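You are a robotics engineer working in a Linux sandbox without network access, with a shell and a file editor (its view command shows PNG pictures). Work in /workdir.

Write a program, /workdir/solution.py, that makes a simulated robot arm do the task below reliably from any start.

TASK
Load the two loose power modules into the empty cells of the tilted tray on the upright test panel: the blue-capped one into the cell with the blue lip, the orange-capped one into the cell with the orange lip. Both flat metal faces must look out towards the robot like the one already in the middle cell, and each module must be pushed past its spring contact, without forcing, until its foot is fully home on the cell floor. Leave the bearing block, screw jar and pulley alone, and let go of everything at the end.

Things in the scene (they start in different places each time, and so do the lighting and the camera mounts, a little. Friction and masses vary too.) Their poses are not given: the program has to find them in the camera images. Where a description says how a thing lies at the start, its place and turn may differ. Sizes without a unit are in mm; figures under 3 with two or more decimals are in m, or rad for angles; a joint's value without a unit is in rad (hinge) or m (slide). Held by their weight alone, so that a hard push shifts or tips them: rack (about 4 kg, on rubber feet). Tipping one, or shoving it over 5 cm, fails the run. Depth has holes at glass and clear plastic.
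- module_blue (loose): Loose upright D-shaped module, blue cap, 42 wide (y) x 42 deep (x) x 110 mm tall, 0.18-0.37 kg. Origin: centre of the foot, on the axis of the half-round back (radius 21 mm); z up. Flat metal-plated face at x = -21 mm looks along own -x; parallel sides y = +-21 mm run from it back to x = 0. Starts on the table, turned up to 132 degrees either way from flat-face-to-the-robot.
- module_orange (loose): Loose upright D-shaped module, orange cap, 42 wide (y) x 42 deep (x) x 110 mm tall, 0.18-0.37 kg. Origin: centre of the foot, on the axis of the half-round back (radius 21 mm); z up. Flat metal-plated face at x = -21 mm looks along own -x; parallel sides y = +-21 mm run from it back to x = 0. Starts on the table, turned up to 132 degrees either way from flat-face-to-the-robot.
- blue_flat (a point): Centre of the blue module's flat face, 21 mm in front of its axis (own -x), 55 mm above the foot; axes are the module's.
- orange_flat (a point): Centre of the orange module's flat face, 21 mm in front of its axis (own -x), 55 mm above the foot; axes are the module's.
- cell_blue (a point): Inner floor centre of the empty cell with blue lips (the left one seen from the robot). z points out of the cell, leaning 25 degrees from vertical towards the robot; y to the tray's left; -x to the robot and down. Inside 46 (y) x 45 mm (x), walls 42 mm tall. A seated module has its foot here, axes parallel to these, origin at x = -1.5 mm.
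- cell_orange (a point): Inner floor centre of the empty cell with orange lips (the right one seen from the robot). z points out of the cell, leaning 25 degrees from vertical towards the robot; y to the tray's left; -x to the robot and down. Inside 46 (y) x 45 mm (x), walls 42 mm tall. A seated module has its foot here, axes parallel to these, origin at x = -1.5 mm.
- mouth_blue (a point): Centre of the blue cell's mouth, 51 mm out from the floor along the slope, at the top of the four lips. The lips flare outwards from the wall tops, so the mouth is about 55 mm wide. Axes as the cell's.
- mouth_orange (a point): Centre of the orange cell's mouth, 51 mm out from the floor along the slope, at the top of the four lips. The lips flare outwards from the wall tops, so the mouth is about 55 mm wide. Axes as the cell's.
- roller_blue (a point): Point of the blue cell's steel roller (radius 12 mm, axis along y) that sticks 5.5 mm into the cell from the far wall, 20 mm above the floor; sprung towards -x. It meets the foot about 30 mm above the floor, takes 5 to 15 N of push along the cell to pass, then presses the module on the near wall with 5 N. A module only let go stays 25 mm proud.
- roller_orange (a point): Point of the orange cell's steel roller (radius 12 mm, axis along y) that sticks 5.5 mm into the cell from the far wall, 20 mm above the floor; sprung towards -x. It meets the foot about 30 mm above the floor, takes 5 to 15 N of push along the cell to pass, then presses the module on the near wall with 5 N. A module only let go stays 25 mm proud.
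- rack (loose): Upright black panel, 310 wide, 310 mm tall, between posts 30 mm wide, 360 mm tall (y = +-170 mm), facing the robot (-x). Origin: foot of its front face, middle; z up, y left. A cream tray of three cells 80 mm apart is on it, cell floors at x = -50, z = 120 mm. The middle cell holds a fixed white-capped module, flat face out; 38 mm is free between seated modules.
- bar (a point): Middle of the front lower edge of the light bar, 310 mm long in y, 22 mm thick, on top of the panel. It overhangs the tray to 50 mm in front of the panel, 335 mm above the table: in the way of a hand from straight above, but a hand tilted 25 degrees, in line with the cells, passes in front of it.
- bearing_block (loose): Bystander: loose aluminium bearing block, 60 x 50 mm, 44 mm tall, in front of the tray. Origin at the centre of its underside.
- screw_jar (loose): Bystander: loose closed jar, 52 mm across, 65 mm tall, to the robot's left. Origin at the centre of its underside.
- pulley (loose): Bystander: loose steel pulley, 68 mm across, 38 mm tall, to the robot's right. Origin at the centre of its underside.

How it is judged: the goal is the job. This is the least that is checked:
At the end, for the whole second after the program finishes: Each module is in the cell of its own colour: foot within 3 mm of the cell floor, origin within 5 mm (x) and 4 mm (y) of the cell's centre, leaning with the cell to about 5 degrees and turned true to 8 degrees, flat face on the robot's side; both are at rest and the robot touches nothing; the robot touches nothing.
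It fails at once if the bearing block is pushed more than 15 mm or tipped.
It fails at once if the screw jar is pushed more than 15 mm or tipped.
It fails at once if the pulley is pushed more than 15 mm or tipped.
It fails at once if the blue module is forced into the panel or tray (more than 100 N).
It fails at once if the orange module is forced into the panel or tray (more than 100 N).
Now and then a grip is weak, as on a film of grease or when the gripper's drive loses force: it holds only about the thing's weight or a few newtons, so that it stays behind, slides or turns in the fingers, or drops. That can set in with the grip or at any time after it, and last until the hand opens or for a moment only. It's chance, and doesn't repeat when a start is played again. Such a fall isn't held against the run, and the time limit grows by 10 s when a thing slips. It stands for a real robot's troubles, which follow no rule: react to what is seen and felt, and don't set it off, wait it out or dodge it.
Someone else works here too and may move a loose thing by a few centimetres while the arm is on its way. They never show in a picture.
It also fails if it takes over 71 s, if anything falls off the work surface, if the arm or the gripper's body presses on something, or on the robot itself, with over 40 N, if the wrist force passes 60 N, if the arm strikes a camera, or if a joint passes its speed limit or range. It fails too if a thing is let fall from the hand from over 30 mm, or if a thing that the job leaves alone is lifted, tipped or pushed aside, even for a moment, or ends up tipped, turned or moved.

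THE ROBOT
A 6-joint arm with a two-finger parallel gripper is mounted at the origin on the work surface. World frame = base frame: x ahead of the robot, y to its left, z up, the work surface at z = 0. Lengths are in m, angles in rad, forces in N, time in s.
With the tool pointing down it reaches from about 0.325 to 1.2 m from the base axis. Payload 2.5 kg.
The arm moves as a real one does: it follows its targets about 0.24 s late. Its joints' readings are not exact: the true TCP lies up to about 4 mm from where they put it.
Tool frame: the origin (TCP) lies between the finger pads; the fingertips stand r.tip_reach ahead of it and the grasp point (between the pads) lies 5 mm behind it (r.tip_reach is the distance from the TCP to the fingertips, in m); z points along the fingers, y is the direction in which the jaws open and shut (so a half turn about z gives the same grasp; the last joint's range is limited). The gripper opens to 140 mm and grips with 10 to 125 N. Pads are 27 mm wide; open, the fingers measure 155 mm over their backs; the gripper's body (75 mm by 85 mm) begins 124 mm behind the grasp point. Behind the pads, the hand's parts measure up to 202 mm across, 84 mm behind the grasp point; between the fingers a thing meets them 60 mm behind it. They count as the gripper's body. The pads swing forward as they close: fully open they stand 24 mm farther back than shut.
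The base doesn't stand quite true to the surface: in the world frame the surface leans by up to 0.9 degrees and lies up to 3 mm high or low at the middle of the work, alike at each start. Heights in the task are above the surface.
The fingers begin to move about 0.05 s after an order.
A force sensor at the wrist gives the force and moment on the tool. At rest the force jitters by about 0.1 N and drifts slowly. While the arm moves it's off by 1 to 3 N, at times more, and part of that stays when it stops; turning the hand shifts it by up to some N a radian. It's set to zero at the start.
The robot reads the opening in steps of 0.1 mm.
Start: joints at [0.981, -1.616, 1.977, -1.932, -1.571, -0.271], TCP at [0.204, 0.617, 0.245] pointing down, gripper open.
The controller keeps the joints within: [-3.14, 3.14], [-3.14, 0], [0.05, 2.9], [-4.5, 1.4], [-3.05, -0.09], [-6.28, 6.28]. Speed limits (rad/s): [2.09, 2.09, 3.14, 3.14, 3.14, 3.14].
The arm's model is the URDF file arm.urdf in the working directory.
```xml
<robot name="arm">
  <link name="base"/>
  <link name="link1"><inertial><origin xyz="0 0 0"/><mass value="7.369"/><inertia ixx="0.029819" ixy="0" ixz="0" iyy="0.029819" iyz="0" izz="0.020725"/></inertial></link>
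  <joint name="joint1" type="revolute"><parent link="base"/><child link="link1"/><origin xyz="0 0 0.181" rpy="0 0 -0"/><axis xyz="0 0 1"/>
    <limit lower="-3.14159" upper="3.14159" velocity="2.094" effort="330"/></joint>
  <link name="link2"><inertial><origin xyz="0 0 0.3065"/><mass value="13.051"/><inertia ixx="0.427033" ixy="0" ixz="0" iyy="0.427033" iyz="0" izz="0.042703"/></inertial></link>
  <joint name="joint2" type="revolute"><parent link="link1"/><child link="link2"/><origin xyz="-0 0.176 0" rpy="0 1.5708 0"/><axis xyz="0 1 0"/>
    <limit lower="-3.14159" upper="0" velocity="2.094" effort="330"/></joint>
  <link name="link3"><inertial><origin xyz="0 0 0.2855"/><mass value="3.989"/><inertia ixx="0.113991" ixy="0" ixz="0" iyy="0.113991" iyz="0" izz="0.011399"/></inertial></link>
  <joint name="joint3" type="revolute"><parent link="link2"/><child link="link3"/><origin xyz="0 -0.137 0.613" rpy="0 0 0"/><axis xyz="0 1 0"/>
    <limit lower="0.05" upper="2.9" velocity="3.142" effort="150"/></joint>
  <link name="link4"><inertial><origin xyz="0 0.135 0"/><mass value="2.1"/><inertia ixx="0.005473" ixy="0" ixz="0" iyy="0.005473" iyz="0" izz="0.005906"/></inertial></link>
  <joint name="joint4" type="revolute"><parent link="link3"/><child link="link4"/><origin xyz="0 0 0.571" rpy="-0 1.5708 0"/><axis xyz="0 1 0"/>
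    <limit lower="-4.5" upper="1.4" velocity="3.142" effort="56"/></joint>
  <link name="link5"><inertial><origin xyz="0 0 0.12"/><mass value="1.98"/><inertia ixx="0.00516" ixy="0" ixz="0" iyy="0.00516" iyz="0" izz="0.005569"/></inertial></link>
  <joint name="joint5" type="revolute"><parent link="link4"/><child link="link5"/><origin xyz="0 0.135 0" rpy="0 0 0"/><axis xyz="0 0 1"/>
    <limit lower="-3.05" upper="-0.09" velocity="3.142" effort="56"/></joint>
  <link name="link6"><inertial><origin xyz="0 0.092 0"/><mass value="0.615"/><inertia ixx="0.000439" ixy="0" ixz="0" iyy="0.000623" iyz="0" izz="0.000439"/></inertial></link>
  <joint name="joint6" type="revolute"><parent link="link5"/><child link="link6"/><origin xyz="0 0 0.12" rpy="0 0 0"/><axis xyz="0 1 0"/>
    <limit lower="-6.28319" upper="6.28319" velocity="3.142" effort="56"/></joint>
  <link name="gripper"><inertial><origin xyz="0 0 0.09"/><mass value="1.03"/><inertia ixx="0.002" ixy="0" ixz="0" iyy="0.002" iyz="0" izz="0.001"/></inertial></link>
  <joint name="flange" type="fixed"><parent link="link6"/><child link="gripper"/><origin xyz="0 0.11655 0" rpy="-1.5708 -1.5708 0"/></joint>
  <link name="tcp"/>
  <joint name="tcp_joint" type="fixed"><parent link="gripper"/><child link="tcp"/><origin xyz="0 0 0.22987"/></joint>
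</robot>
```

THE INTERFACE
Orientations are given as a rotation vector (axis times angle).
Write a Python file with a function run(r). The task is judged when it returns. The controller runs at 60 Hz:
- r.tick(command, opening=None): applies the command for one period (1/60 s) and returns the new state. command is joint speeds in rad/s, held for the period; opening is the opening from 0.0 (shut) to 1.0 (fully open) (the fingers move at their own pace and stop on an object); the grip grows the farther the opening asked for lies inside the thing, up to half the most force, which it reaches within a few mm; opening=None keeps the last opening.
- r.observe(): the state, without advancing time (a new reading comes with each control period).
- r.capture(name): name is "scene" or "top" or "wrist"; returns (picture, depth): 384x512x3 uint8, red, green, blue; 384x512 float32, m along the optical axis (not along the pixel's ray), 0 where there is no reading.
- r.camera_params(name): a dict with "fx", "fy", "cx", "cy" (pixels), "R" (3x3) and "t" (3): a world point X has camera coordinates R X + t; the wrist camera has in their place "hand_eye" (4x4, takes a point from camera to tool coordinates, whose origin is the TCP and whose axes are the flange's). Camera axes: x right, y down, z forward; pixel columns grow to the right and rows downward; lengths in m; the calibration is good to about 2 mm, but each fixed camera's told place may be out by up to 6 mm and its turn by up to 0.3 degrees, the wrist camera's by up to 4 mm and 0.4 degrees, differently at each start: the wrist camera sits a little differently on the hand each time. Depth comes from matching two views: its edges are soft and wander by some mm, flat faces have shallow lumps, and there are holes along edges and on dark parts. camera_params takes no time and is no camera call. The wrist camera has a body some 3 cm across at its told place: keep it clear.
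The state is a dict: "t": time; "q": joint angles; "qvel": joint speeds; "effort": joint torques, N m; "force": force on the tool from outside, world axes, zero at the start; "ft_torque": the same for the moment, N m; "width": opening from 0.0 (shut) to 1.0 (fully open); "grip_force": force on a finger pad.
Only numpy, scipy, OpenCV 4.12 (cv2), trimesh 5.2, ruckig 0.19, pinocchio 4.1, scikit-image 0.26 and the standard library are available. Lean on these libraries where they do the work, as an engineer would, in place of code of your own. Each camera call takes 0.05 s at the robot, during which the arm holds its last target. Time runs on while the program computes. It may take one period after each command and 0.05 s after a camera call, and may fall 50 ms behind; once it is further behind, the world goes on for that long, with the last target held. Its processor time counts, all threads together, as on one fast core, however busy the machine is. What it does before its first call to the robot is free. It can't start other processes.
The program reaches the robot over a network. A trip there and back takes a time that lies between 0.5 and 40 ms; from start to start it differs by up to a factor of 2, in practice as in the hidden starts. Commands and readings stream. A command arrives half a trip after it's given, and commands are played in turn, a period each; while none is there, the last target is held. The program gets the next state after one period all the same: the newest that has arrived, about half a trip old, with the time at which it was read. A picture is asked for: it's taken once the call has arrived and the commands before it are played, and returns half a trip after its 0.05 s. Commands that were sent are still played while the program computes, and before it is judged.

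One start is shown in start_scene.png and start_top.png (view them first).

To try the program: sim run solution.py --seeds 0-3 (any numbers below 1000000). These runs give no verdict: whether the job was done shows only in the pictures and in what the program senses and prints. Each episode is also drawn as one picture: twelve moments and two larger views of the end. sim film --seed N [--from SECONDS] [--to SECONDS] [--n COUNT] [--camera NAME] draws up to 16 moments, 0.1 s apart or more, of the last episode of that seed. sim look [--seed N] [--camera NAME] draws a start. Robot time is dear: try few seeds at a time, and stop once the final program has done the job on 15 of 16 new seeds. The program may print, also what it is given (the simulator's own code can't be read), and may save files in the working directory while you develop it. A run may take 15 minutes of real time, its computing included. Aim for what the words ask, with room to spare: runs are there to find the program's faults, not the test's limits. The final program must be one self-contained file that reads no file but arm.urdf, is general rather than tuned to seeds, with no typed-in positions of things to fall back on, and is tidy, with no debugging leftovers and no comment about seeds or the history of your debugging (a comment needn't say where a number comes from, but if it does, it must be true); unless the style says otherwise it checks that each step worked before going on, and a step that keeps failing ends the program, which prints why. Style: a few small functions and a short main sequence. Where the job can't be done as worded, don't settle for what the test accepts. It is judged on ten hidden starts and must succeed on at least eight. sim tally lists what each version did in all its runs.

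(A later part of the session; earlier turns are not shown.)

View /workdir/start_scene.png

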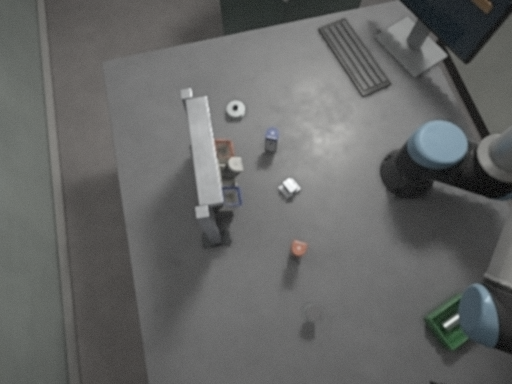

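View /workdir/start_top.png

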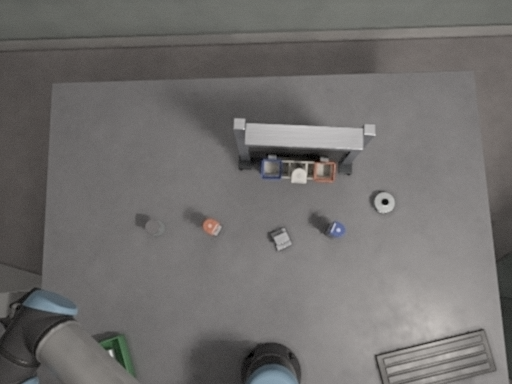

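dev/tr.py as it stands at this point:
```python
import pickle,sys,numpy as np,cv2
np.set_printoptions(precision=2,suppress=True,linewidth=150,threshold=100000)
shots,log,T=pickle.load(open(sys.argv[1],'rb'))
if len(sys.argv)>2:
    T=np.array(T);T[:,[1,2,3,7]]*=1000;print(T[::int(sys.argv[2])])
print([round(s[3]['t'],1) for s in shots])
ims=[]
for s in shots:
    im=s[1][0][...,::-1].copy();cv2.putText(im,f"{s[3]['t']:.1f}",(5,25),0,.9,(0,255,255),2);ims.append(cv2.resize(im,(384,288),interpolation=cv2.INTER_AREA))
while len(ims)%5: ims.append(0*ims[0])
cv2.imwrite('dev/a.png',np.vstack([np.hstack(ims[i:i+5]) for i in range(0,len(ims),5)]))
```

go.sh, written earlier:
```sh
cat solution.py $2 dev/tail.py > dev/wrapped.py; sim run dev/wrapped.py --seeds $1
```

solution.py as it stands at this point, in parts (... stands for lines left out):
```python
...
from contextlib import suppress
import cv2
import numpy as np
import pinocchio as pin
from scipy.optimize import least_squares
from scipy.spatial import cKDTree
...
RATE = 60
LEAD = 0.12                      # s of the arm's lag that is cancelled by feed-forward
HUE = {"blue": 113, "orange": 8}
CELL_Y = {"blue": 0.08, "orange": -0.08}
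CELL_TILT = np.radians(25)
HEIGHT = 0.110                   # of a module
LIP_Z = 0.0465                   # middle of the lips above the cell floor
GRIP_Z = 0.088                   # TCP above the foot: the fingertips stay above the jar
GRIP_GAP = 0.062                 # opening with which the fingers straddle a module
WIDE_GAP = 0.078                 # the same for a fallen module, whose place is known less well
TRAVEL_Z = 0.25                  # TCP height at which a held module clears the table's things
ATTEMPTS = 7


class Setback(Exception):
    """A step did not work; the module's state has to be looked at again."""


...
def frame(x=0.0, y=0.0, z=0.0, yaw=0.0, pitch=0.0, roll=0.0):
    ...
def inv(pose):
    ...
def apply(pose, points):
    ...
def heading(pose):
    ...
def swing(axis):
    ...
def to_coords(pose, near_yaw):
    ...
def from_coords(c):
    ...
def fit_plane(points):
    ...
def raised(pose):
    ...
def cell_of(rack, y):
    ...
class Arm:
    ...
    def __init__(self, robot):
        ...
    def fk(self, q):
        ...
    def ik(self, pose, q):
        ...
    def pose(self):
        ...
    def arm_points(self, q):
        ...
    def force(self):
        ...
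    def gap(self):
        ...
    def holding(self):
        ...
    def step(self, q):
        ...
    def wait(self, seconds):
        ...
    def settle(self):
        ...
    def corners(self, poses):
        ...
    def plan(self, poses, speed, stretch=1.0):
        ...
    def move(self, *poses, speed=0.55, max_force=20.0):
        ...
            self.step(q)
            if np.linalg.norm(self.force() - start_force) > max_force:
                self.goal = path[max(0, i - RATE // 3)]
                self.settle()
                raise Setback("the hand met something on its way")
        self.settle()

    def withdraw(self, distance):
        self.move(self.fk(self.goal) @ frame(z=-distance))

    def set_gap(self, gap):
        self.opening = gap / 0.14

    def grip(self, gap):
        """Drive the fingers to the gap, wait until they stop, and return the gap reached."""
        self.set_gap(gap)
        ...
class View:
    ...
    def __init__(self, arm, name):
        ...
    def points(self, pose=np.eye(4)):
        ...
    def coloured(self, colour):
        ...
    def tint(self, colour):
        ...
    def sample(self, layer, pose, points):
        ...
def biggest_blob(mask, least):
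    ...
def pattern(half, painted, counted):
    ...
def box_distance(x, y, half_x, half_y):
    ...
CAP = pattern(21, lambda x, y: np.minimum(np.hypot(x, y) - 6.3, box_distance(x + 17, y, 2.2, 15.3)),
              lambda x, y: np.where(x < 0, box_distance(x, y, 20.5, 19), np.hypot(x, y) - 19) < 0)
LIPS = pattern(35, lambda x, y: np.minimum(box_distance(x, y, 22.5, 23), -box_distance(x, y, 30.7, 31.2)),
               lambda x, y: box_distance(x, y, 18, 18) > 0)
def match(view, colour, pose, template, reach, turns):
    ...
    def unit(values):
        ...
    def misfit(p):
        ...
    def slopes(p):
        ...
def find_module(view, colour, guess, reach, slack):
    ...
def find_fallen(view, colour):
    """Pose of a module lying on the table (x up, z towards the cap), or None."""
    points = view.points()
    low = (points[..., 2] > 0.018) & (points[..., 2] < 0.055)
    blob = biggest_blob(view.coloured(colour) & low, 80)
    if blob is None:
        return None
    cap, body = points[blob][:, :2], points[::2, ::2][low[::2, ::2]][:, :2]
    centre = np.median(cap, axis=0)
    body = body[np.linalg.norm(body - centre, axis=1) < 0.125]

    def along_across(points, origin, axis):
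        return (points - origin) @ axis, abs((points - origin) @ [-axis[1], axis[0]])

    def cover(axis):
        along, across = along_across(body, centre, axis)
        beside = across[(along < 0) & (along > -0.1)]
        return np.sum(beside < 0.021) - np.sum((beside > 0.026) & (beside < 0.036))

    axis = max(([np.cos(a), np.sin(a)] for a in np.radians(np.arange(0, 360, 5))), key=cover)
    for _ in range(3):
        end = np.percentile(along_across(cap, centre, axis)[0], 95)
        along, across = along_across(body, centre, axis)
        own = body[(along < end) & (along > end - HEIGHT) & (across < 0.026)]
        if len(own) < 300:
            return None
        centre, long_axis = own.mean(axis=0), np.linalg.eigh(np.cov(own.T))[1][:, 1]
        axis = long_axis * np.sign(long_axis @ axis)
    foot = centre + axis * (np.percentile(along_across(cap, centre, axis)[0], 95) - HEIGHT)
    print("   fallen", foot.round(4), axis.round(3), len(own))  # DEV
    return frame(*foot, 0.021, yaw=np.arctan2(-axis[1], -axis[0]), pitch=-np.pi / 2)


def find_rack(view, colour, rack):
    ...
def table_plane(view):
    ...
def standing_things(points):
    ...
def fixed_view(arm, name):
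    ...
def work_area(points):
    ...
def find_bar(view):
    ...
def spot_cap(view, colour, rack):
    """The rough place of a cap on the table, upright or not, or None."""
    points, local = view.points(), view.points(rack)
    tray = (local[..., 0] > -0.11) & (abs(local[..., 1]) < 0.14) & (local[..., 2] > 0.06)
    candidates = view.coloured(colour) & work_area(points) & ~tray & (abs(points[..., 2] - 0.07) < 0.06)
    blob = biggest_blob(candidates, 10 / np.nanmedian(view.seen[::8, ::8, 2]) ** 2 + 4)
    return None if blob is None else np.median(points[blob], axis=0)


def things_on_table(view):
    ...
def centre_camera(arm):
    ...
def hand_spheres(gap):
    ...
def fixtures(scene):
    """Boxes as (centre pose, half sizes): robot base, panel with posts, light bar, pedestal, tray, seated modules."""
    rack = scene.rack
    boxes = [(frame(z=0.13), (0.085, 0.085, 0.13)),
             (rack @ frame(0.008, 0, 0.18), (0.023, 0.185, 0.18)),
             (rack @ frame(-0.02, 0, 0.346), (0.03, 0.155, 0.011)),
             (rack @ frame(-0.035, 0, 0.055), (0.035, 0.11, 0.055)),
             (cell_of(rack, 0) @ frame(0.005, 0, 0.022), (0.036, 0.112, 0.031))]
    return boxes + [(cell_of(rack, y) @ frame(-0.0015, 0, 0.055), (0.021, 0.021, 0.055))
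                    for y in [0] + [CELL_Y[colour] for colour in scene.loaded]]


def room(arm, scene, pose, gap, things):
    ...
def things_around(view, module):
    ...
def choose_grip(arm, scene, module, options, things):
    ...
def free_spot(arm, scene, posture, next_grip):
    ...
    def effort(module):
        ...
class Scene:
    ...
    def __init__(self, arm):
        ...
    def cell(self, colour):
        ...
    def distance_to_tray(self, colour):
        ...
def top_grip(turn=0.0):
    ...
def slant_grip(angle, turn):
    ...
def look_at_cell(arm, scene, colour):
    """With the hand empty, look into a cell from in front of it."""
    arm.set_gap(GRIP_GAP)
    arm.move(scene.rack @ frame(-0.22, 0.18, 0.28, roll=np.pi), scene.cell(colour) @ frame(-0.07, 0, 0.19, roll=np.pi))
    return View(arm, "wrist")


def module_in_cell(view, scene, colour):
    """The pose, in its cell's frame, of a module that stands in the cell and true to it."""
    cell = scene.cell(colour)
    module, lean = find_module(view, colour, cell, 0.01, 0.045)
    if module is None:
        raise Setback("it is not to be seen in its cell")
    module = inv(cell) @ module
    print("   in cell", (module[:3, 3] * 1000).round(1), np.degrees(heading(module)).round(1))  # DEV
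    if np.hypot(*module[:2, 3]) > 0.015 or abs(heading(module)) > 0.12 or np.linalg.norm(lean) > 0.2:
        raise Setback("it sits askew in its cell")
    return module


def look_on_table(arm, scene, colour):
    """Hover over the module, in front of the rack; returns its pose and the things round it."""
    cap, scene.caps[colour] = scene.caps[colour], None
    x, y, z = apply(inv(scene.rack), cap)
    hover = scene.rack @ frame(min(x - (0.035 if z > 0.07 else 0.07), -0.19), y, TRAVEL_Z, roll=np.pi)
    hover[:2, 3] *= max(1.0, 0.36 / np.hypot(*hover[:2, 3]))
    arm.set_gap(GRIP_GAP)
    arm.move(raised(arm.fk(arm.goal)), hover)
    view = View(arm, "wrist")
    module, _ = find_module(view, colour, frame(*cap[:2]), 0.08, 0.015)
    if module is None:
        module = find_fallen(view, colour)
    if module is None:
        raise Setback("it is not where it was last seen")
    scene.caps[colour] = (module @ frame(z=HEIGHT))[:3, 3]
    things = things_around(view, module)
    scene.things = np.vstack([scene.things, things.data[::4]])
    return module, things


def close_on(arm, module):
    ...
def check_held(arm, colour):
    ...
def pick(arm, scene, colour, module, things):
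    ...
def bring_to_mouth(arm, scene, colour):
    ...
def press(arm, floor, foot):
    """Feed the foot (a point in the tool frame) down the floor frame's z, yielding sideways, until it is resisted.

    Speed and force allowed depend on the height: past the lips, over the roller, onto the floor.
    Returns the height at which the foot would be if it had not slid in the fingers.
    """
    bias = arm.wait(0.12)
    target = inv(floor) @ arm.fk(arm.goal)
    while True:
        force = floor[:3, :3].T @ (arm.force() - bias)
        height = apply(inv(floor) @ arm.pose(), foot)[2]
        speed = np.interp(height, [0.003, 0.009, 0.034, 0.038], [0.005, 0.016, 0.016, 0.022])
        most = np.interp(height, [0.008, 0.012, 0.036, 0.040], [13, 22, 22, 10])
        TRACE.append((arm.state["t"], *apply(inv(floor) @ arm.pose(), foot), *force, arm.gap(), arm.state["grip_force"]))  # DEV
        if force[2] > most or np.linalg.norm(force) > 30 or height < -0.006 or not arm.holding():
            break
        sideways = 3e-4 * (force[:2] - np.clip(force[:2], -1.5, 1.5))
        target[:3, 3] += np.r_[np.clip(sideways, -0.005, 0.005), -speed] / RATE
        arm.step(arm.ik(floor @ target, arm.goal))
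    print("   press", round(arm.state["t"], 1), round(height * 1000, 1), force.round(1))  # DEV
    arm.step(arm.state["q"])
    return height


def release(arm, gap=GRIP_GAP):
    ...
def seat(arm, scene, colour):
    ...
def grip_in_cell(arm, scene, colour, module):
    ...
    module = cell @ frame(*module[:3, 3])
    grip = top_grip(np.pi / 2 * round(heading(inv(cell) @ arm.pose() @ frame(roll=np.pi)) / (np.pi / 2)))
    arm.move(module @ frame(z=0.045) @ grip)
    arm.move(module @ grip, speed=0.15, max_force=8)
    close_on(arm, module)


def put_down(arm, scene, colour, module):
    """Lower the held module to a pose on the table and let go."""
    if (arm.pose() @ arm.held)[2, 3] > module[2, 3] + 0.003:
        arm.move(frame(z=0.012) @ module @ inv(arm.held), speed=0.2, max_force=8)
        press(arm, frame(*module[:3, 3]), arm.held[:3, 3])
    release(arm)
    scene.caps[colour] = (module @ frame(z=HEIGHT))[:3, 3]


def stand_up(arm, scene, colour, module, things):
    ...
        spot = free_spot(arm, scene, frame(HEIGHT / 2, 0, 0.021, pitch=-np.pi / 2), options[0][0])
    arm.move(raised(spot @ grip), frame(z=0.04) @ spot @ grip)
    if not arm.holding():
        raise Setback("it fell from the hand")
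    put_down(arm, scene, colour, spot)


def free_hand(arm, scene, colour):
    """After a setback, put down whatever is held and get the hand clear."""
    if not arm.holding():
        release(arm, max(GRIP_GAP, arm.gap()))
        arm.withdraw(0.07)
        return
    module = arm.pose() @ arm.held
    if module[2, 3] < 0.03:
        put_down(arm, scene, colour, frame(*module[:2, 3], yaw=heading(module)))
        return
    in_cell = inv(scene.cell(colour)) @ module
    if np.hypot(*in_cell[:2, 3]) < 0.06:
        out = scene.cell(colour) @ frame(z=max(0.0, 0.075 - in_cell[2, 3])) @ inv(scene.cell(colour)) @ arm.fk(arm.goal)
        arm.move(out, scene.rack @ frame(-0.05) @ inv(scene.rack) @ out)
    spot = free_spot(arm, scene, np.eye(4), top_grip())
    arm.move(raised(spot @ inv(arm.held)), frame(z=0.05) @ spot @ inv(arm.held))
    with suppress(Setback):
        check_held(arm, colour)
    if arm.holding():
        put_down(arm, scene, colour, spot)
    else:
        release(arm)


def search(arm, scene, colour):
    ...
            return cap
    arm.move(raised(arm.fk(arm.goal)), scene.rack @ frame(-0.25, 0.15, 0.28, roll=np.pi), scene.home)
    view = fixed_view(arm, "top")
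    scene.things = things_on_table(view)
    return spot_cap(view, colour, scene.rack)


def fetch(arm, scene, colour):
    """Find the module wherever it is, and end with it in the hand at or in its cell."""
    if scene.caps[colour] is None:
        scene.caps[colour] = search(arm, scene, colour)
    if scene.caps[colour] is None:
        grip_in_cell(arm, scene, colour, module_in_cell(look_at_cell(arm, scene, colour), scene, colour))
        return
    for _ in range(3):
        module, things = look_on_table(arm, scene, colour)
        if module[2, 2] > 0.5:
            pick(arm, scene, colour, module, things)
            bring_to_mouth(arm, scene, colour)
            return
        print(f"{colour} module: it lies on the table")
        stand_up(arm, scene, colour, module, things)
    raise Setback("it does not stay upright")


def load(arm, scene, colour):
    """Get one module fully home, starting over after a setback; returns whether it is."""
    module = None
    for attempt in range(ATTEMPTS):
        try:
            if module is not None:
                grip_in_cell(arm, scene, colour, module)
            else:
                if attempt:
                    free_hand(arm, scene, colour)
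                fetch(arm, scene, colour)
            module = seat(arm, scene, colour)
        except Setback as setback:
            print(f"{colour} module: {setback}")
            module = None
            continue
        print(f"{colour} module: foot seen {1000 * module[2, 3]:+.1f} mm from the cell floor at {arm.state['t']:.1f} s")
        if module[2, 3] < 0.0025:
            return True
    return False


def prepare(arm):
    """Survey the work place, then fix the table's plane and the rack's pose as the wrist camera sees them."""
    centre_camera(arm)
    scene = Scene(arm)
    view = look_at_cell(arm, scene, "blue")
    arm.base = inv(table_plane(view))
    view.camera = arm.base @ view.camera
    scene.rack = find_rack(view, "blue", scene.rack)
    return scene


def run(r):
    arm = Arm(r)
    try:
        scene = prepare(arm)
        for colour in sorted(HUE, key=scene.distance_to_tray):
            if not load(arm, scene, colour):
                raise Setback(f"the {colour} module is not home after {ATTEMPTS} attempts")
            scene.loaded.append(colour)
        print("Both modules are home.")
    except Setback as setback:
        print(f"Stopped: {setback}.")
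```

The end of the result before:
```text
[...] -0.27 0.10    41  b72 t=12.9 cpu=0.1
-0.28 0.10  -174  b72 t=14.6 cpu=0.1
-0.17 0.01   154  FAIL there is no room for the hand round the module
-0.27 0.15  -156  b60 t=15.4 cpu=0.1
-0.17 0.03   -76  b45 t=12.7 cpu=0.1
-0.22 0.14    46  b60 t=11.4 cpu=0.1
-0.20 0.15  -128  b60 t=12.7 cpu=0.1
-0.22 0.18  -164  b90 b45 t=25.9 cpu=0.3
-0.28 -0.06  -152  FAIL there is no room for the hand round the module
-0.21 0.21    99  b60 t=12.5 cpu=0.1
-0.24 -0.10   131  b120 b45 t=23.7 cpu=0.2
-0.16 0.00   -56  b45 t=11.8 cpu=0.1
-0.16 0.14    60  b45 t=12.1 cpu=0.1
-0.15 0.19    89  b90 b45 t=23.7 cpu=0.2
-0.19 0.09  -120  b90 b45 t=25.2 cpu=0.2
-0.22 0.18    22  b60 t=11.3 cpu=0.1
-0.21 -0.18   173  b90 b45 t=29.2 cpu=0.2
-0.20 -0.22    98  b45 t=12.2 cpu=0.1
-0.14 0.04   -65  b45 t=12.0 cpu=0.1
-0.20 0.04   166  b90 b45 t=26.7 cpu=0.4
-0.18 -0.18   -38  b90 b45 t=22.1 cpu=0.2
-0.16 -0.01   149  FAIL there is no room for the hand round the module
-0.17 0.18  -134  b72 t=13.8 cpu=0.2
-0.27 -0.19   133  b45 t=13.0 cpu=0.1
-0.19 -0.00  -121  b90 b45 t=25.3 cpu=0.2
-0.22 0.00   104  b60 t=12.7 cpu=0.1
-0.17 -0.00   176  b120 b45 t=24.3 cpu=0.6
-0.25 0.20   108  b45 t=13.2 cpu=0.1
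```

```bash
cd /workdir; python3 - <<'E'
s=open('solution.py').read()
def rep(a,b):
    global s
    assert s.count(a)==1,a
    s=s.replace(a,b)
def between(a,b,new):
    global s
    i=s.index(a);j=s.index(b,i) if b else len(s)
    s=s[:i]+new+s[j:]
between('    def withdraw','    def set_gap','')
between('def module_in_cell','def look_on_table','''def module_in_cell(arm, scene, colour):
    """The module's pose in its cell's frame if the wrist camera sees it standing there, else None."""
    cell = scene.cell(colour)
    module, lean = find_module(View(arm, "wrist"), colour, cell @ frame(z=0.025), 0.015, 0.04)
    if module is None or np.linalg.norm(lean) > 0.3:
        return None
    module = inv(cell) @ module
    print("   in cell", (module[:3, 3] * 1000).round(1), np.degrees(heading(module)).round(1), np.degrees(lean).round(1))  # DEV
    return module


def is_home(module):
    x, y, z = module[:3, 3]
    return z < 0.0025 and abs(x) < 0.005 and abs(y) < 0.004 and abs(heading(module)) < np.radians(7)


''')
rep('''    bias = arm.wait(0.12)
''','''    bias, gap = arm.wait(0.12), arm.gap()
''')
rep("height < -0.006 or not arm.holding()","height < -0.007 or arm.gap() < gap - 0.006")
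between('def seat(','def put_down','''def leave_cell(arm, cell):
    """Draw the hand back along the cell's axis until it, and a module in it, are out."""
    tool = inv(cell) @ arm.fk(arm.goal)
    arm.move(cell @ frame(z=max(0.0, 0.168 - tool[2, 3])) @ tool)


def push_in(arm, cell):
    """Push the held module down its cell and let go."""
    if press(arm, cell, arm.held[:3, 3]) > 0.036 and arm.holding():
        raise Setback("it caught on the lips")
    release(arm)
    leave_cell(arm, cell)


def press_cap(arm, cell, module):
    """Push a module that stands proud in its cell by its cap, with the shut fingertips."""
    quarter_turns = round(heading(inv(cell) @ arm.pose() @ frame(roll=np.pi)) / (np.pi / 2))
    reach = HEIGHT + arm.robot.tip_reach
    arm.move(cell @ frame(*module[:3, 3]) @ frame(z=reach + 0.009, yaw=quarter_turns * np.pi / 2, roll=np.pi), max_force=8)
    arm.grip(0.0)
    press(arm, cell, np.array([0, 0, reach]))
    leave_cell(arm, cell)
    release(arm)


''')
between('def free_hand','    with suppress','''def free_hand(arm, scene, colour):
    """After a setback, get the hand out of the cell and put down whatever it holds."""
    cell = scene.cell(colour)
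    if not arm.holding():
        release(arm, max(GRIP_GAP, arm.gap()))
    x, y, z = (inv(cell) @ arm.pose())[:3, 3]
    if np.hypot(x, y) < 0.04 and z > 0.06:
        leave_cell(arm, cell)
        arm.move(cell @ frame(-0.04) @ inv(cell) @ arm.fk(arm.goal))
    if arm.held is None:
        return
    module = arm.pose() @ arm.held
    if module[2, 3] < 0.03:
        put_down(arm, scene, colour, frame(*module[:2, 3], yaw=heading(module)))
        return
    spot = free_spot(arm, scene, np.eye(4), top_grip())
    arm.move(raised(spot @ inv(arm.held)), frame(z=0.05) @ spot @ inv(arm.held))
''')
between('def fetch','    for _ in range(3):\n        module, things','''def fetch(arm, scene, colour):
    """Find the module on the table, stand it up if it has fallen, and bring it to the mouth of its cell."""
    if scene.caps[colour] is None:
        scene.caps[colour] = search(arm, scene, colour)
    if scene.caps[colour] is None:
        look_at_cell(arm, scene, colour)
        raise Setback("it is not to be seen on the table")
''')
between('def load(','def prepare','''def load(arm, scene, colour):
    """Look where the module is and do the next thing it needs, until it is seen to be home."""
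    setback = None
    for _ in range(ROUNDS):
        try:
            if setback:
                free_hand(arm, scene, colour)
            setback = None
            module = module_in_cell(arm, scene, colour) if scene.caps[colour] is None else None
            if module is None:
                fetch(arm, scene, colour)
                push_in(arm, scene.cell(colour))
                continue
            print(f"{colour} module: foot seen {1000 * module[2, 3]:+.1f} mm from the cell floor")
            if is_home(module):
                return
            press_cap(arm, scene.cell(colour), module)
        except Setback as reason:
            setback = str(reason)
            print(f"{colour} module: {setback}")
    raise Setback(f"the {colour} module is not home after {ROUNDS} rounds ({setback or 'it does not seat'})")


''')
between('            if not load','            scene.loaded','''            load(arm, scene, colour)
''')
rep("ATTEMPTS = 7","ROUNDS = 8                       # of looking and acting, for each module")
rep('''    tray = (local[..., 0] > -0.11) & (abs(local[..., 1]) < 0.14) & (local[..., 2] > 0.06)''','''    tray = (local[..., 0] > np.where(local[..., 2] > 0.06, -0.11, -0.07)) & (abs(local[..., 1]) < 0.14)''')
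open('solution.py','w').write(s)
E
cat > dev/proud.py <<'E'

_press=press;_n=[]
def press(arm,floor,foot):
    _n.append(1)
    if len(_n)==1:
        arm.move(floor@frame(-.0005,0,.034)@inv(arm.held),speed=.05);print('LETGO');return .03
    return _press(arm,floor,foot)
_ch=check_held;_m=[]
def check_held(arm,colour):
    _m.append(1)
    if len(_m)==8:
        print('FAKE TURN');_ch(arm,colour);return 0,.1
    return _ch(arm,colour)
E
sh dev/go.sh 6 dev/proud.py
for c in "4 (-0.17,-0.12,0,-35,0)" "5 (-0.2,-0.14,70,35,0)"; do set -- $c; (cat dev/topple.py; echo "CASES=$2") > dev/inj.py; sh dev/go.sh $1 dev/inj.py; done
```

```text
seed 6: ran (42.1 s, 1.41 s of it while the program computed)
  peaks (forces smoothed over 0.04 s; joint_speed as a share of its limit): {'wrist_N': 18.99, 'joint_speed': 0.75}
  printed:
    data/rc46590.pkl
       lips blue 0.91 [617.   72.4 163.3] -1.64
       room [0.043]
       held 7.2 [ 6.8  0.3 88.3] [0.3 0.6] 0.04 62
       held 7.8 [ 6.8  0.3 88.4] [0.1 0.3] 0.04 62
       held 9.8 [ 6.8  0.4 88.4] [-0.1  0.3] 0.04 62
       lips blue 0.93 [616.9  72.4 163.5] -1.56
       held 11.1 [ 6.8  0.3 88.4] [0.2 0.5] 0.04 62
    LETGO
       in cell [-15.1  -1.   19.4] 0.3 [ 0.2 -8.6  0. ]
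    blue module: foot seen +19.4 mm from the cell floor
       press 17.8 -2.8 [-4.5  0.6 14.9]
       in cell [-2.1  0.1 -0.5] -0.5 [-0.  -0.1  0. ]
    blue module: foot seen -0.5 mm from the cell floor
       room [0.053]
       held 24.1 [ 7.1  0.1 88.3] [-0.1  0.4] 0.04 63
       held 24.8 [ 7.1  0.1 99.9] [-0.2  0.2] 0.0418 5
    orange module: the grip is weak
       room [0.047]
       held 30.9 [ 7.1  0.1 88.3] [-0.2  0.4] 0.04 63
    FAKE TURN
       held 31.6 [ 7.1  0.1 88.3] [0.1 0.3] 0.04 62
       held 33.9 [ 7.1  0.1 88.3] [-0.   0.3] 0.04 62
       lips orange 0.91 [609.6 -88.  162.7] -2.9
       held 35.1 [ 7.1  0.1 88.3] [-0.1  0.3] 0.04 62
       press 39.4 0.1 [-5.7  1.5 15.3]
       in cell [-2.2 -0.3  0. ] 0.7 [0.3 0.1 0. ]
    orange module: foot seen +0.0 mm from the cell floor
    Both modules are home.
seed 6 drawn, picture: /workdir/pics/film_15_6.png
1 run
seed 4: ran (53.61 s, 1.34 s of it while the program computed)
  peaks (forces smoothed over 0.04 s; joint_speed as a share of its limit): {'wrist_N': 19.59, 'joint_speed': 0.77}
  printed:
    data/rf0305d.pkl
       lips blue 0.87 [650.9  78.6 162.1] -8.35
       room [0.114]
       held 7.0 [ 6.8  0.2 88.7] [0.4 0.4] 0.0402 63
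       held 7.7 [ 6.8  0.2 88.8] [0.1 0.1] 0.0402 62
    TOPPLED (-0.17, -0.12, 0, -35, 0) 10.8
    orange module: test
       found wrist [ 0.416 -0.094  0.039] 11.1
       fallen [ 0.5181 -0.0972] [-0.999  0.032] 1157
    orange module: it lies on the table
       room [ -inf  -inf  -inf  -inf  -inf  -inf  -inf  -inf 0.029]
       press 22.6 -4.5 [ 2.  -0.4 13. ]
       room [0.191]
       held 27.5 [ 6.9  0.2 88.7] [0.2 0.3] 0.0402 63
       held 28.1 [ 6.9  0.2 88.8] [0.  0.2] 0.0402 62
       held 30.0 [ 7.   0.3 88.7] [0.1 0.6] 0.0402 62
       lips orange 0.91 [625.1 -80.2 161.7] -9.63
       held 31.4 [ 7.   0.2 88.7] [-0.   0.3] 0.0402 62
       press 35.8 -0.8 [-4.8  0.8 15.3]
       in cell [-1.8 -0.2 -0.4] 1.2 [1.2 0.5 0. ]
    orange module: foot seen -0.4 mm from the cell floor
       room [0.053]
       held 42.0 [ 7.   0.3 88.7] [0.1 0.9] 0.0402 63
       held 42.7 [ 7.1  0.3 88.7] [0.3 0.6] 0.0402 62
       held 45.0 [ 7.1  0.3 88.7] [0.3 0.9] 0.0402 62
       lips blue 0.9 [650.9  78.3 162.5] -7.96
       held 46.3 [ 7.   0.3 88.7] [0.2 0.6] 0.0402 62
       press 50.8 -1.3 [-3.3  0.4 15.1]
       in cell [-1.8  1.  -0.9] -0.6 [-0.   0.5  0. ]
    blue module: foot seen -0.9 mm from the cell floor
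    Both modules are home.
seed 4 drawn, picture: /workdir/pics/film_16_4.png
1 run
seed 5: stopped at 71.00 s: out of time (71.0 s, 1.4 s of it while the program computed)
  peaks (forces smoothed over 0.04 s; joint_speed as a share of its limit): {'wrist_N': 25.62, 'joint_speed': 0.78}
  printed:
    data/r9370af.pkl
       lips blue 0.91 [610.8 103.3 161.6] -4.52
       room [0.049]
       held 7.2 [ 7.   0.3 88.8] [-0.   0.5] 0.04 62
       held 7.8 [ 7.1  0.3 88.8] [-0.3  0.6] 0.04 62
    TOPPLED (-0.2, -0.14, 70, 35, 0) 12.075
    orange module: test
       found wrist [0.516 0.006 0.034] 12.375
    orange module: the hand met something on its way
       found wrist [0.516 0.006 0.034] 14.1
       fallen [ 0.4751 -0.0932] [0.425 0.905] 1151
    orange module: it lies on the table
       room [-0.044 -0.044 -0.044 -0.044 -0.029 -0.029 -0.029 -0.029 -0.02  -0.02
     -0.02  -0.02  -0.003 -0.004 -0.    -0.004  0.01 ]
       press 25.5 0.5 [-2.8  1.4 14.7]
       fallen [ 0.4241 -0.1411] [0.116 0.993] 1166
    orange module: it lies on the table
       room [0.045]
       press 38.8 -2.6 [-3.2  0.5 14.9]
       room [0.045]
       held 44.9 [ 7.1  0.  88.8] [-0.1  0.5] 0.04 62
       held 45.5 [ 7.1  0.  88.8] [-0.1  0.5] 0.04 62
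       held 47.8 [ 7.1  0.  88.8] [-0.1  0.5] 0.04 62
       lips orange 0.89 [605.6 -58.  160.9] -4.25
       held 49.1 [ 7.   0.1 88.8] [-0.3  0.3] 0.04 62
       press 53.7 -1.2 [-3.6  1.2 13.7]
       in cell [-1.1 -0.2 -0.6] 0.2 [0.3 0.4 0. ]
    orange module: foot seen -0.6 mm from the cell floor
       room [0.052]
       held 60.3 [ 7.   0.3 88.8] [0.1 0.5] 0.04 63
       held 61.0 [ 7.   0.3 88.8] [-0.1  0.5] 0.04 62
       held 64.2 [ 7.   0.1 88.8] [-0.1  0.5] 0.04 62
       lips blue 0.91 [616.3 102.4 161.9] -3.51
       held 66.1 [ 7.   0.1 88.8] [0.  0.5] 0.04 62
       press 70.9 -2.0 [-3.1  0.5 13.3]
seed 5 drawn, picture: /workdir/pics/film_17_5.png
1 run
```

```bash
cd /workdir; sim film --seed 5 --from 11 --to 14.3 --n 12 --camera top; python3 dev/tr.py data/r9370af.pkl; python3 - <<'E'
import pickle,numpy as np
shots,log,T=pickle.load(open('data/r9370af.pkl','rb'))
print([(round(s['t'],2),s['force'].round(0).tolist()) for s in log[::3] if np.linalg.norm(s['force'])>9])
E
```

View /workdir/dev/a.png

```text
picture: /workdir/pics/part_0_5.png
[0.1, 0.1, 2.6, 4.0, 5.8, 7.3, 7.9, 12.5, 12.5, 14.2, 14.3, 16.2, 28.0, 41.3, 43.5, 45.0, 45.6, 47.9, 48.0, 49.2, 55.0, 56.4, 58.9, 60.4, 61.1, 64.3, 64.5, 66.2]
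[(11.43, [-34.0, 1.0, 13.0]), (11.47, [-27.0, -0.0, 19.0]), (11.53, [-18.0, 3.0, 14.0]), (11.57, [-18.0, 3.0, 16.0]), (11.62, [-17.0, 3.0, 15.0]), (11.68, [-16.0, 3.0, 15.0]), (11.72, [-16.0, 3.0, 14.0]), (11.78, [-16.0, 3.0, 14.0]), (11.82, [-12.0, -1.0, 15.0]), (11.88, [-11.0, -1.0, 14.0]), (11.93, [-11.0, -0.0, 14.0]), (11.97, [-11.0, -0.0, 14.0]), (12.03, [-11.0, -0.0, 14.0]), (12.07, [-11.0, -0.0, 14.0]), (12.12, [-11.0, -0.0, 14.0]), (12.18, [-10.0, -1.0, 14.0]), (12.22, [-10.0, -0.0, 14.0]), (12.28, [-11.0, -1.0, 14.0]), (12.32, [-11.0, -0.0, 14.0]), (12.38, [-11.0, -0.0, 14.0]), (12.58, [-11.0, -0.0, 14.0]), (12.93, [2.0, -1.0, 9.0]), (20.51, [1.0, 1.0, 11.0]), (25.47, [-2.0, 0.0, 10.0]), (25.52, [-4.0, 2.0, 17.0]), (25.57, [-2.0, 2.0, 14.0]), (38.74, [-2.0, -0.0, 10.0]), (38.79, [-4.0, -0.0, 17.0]), (38.84, [-3.0, -0.0, 14.0]), (53.71, [-11.0, 2.0, 10.0]), (53.76, [-15.0, 3.0, 16.0])]
```

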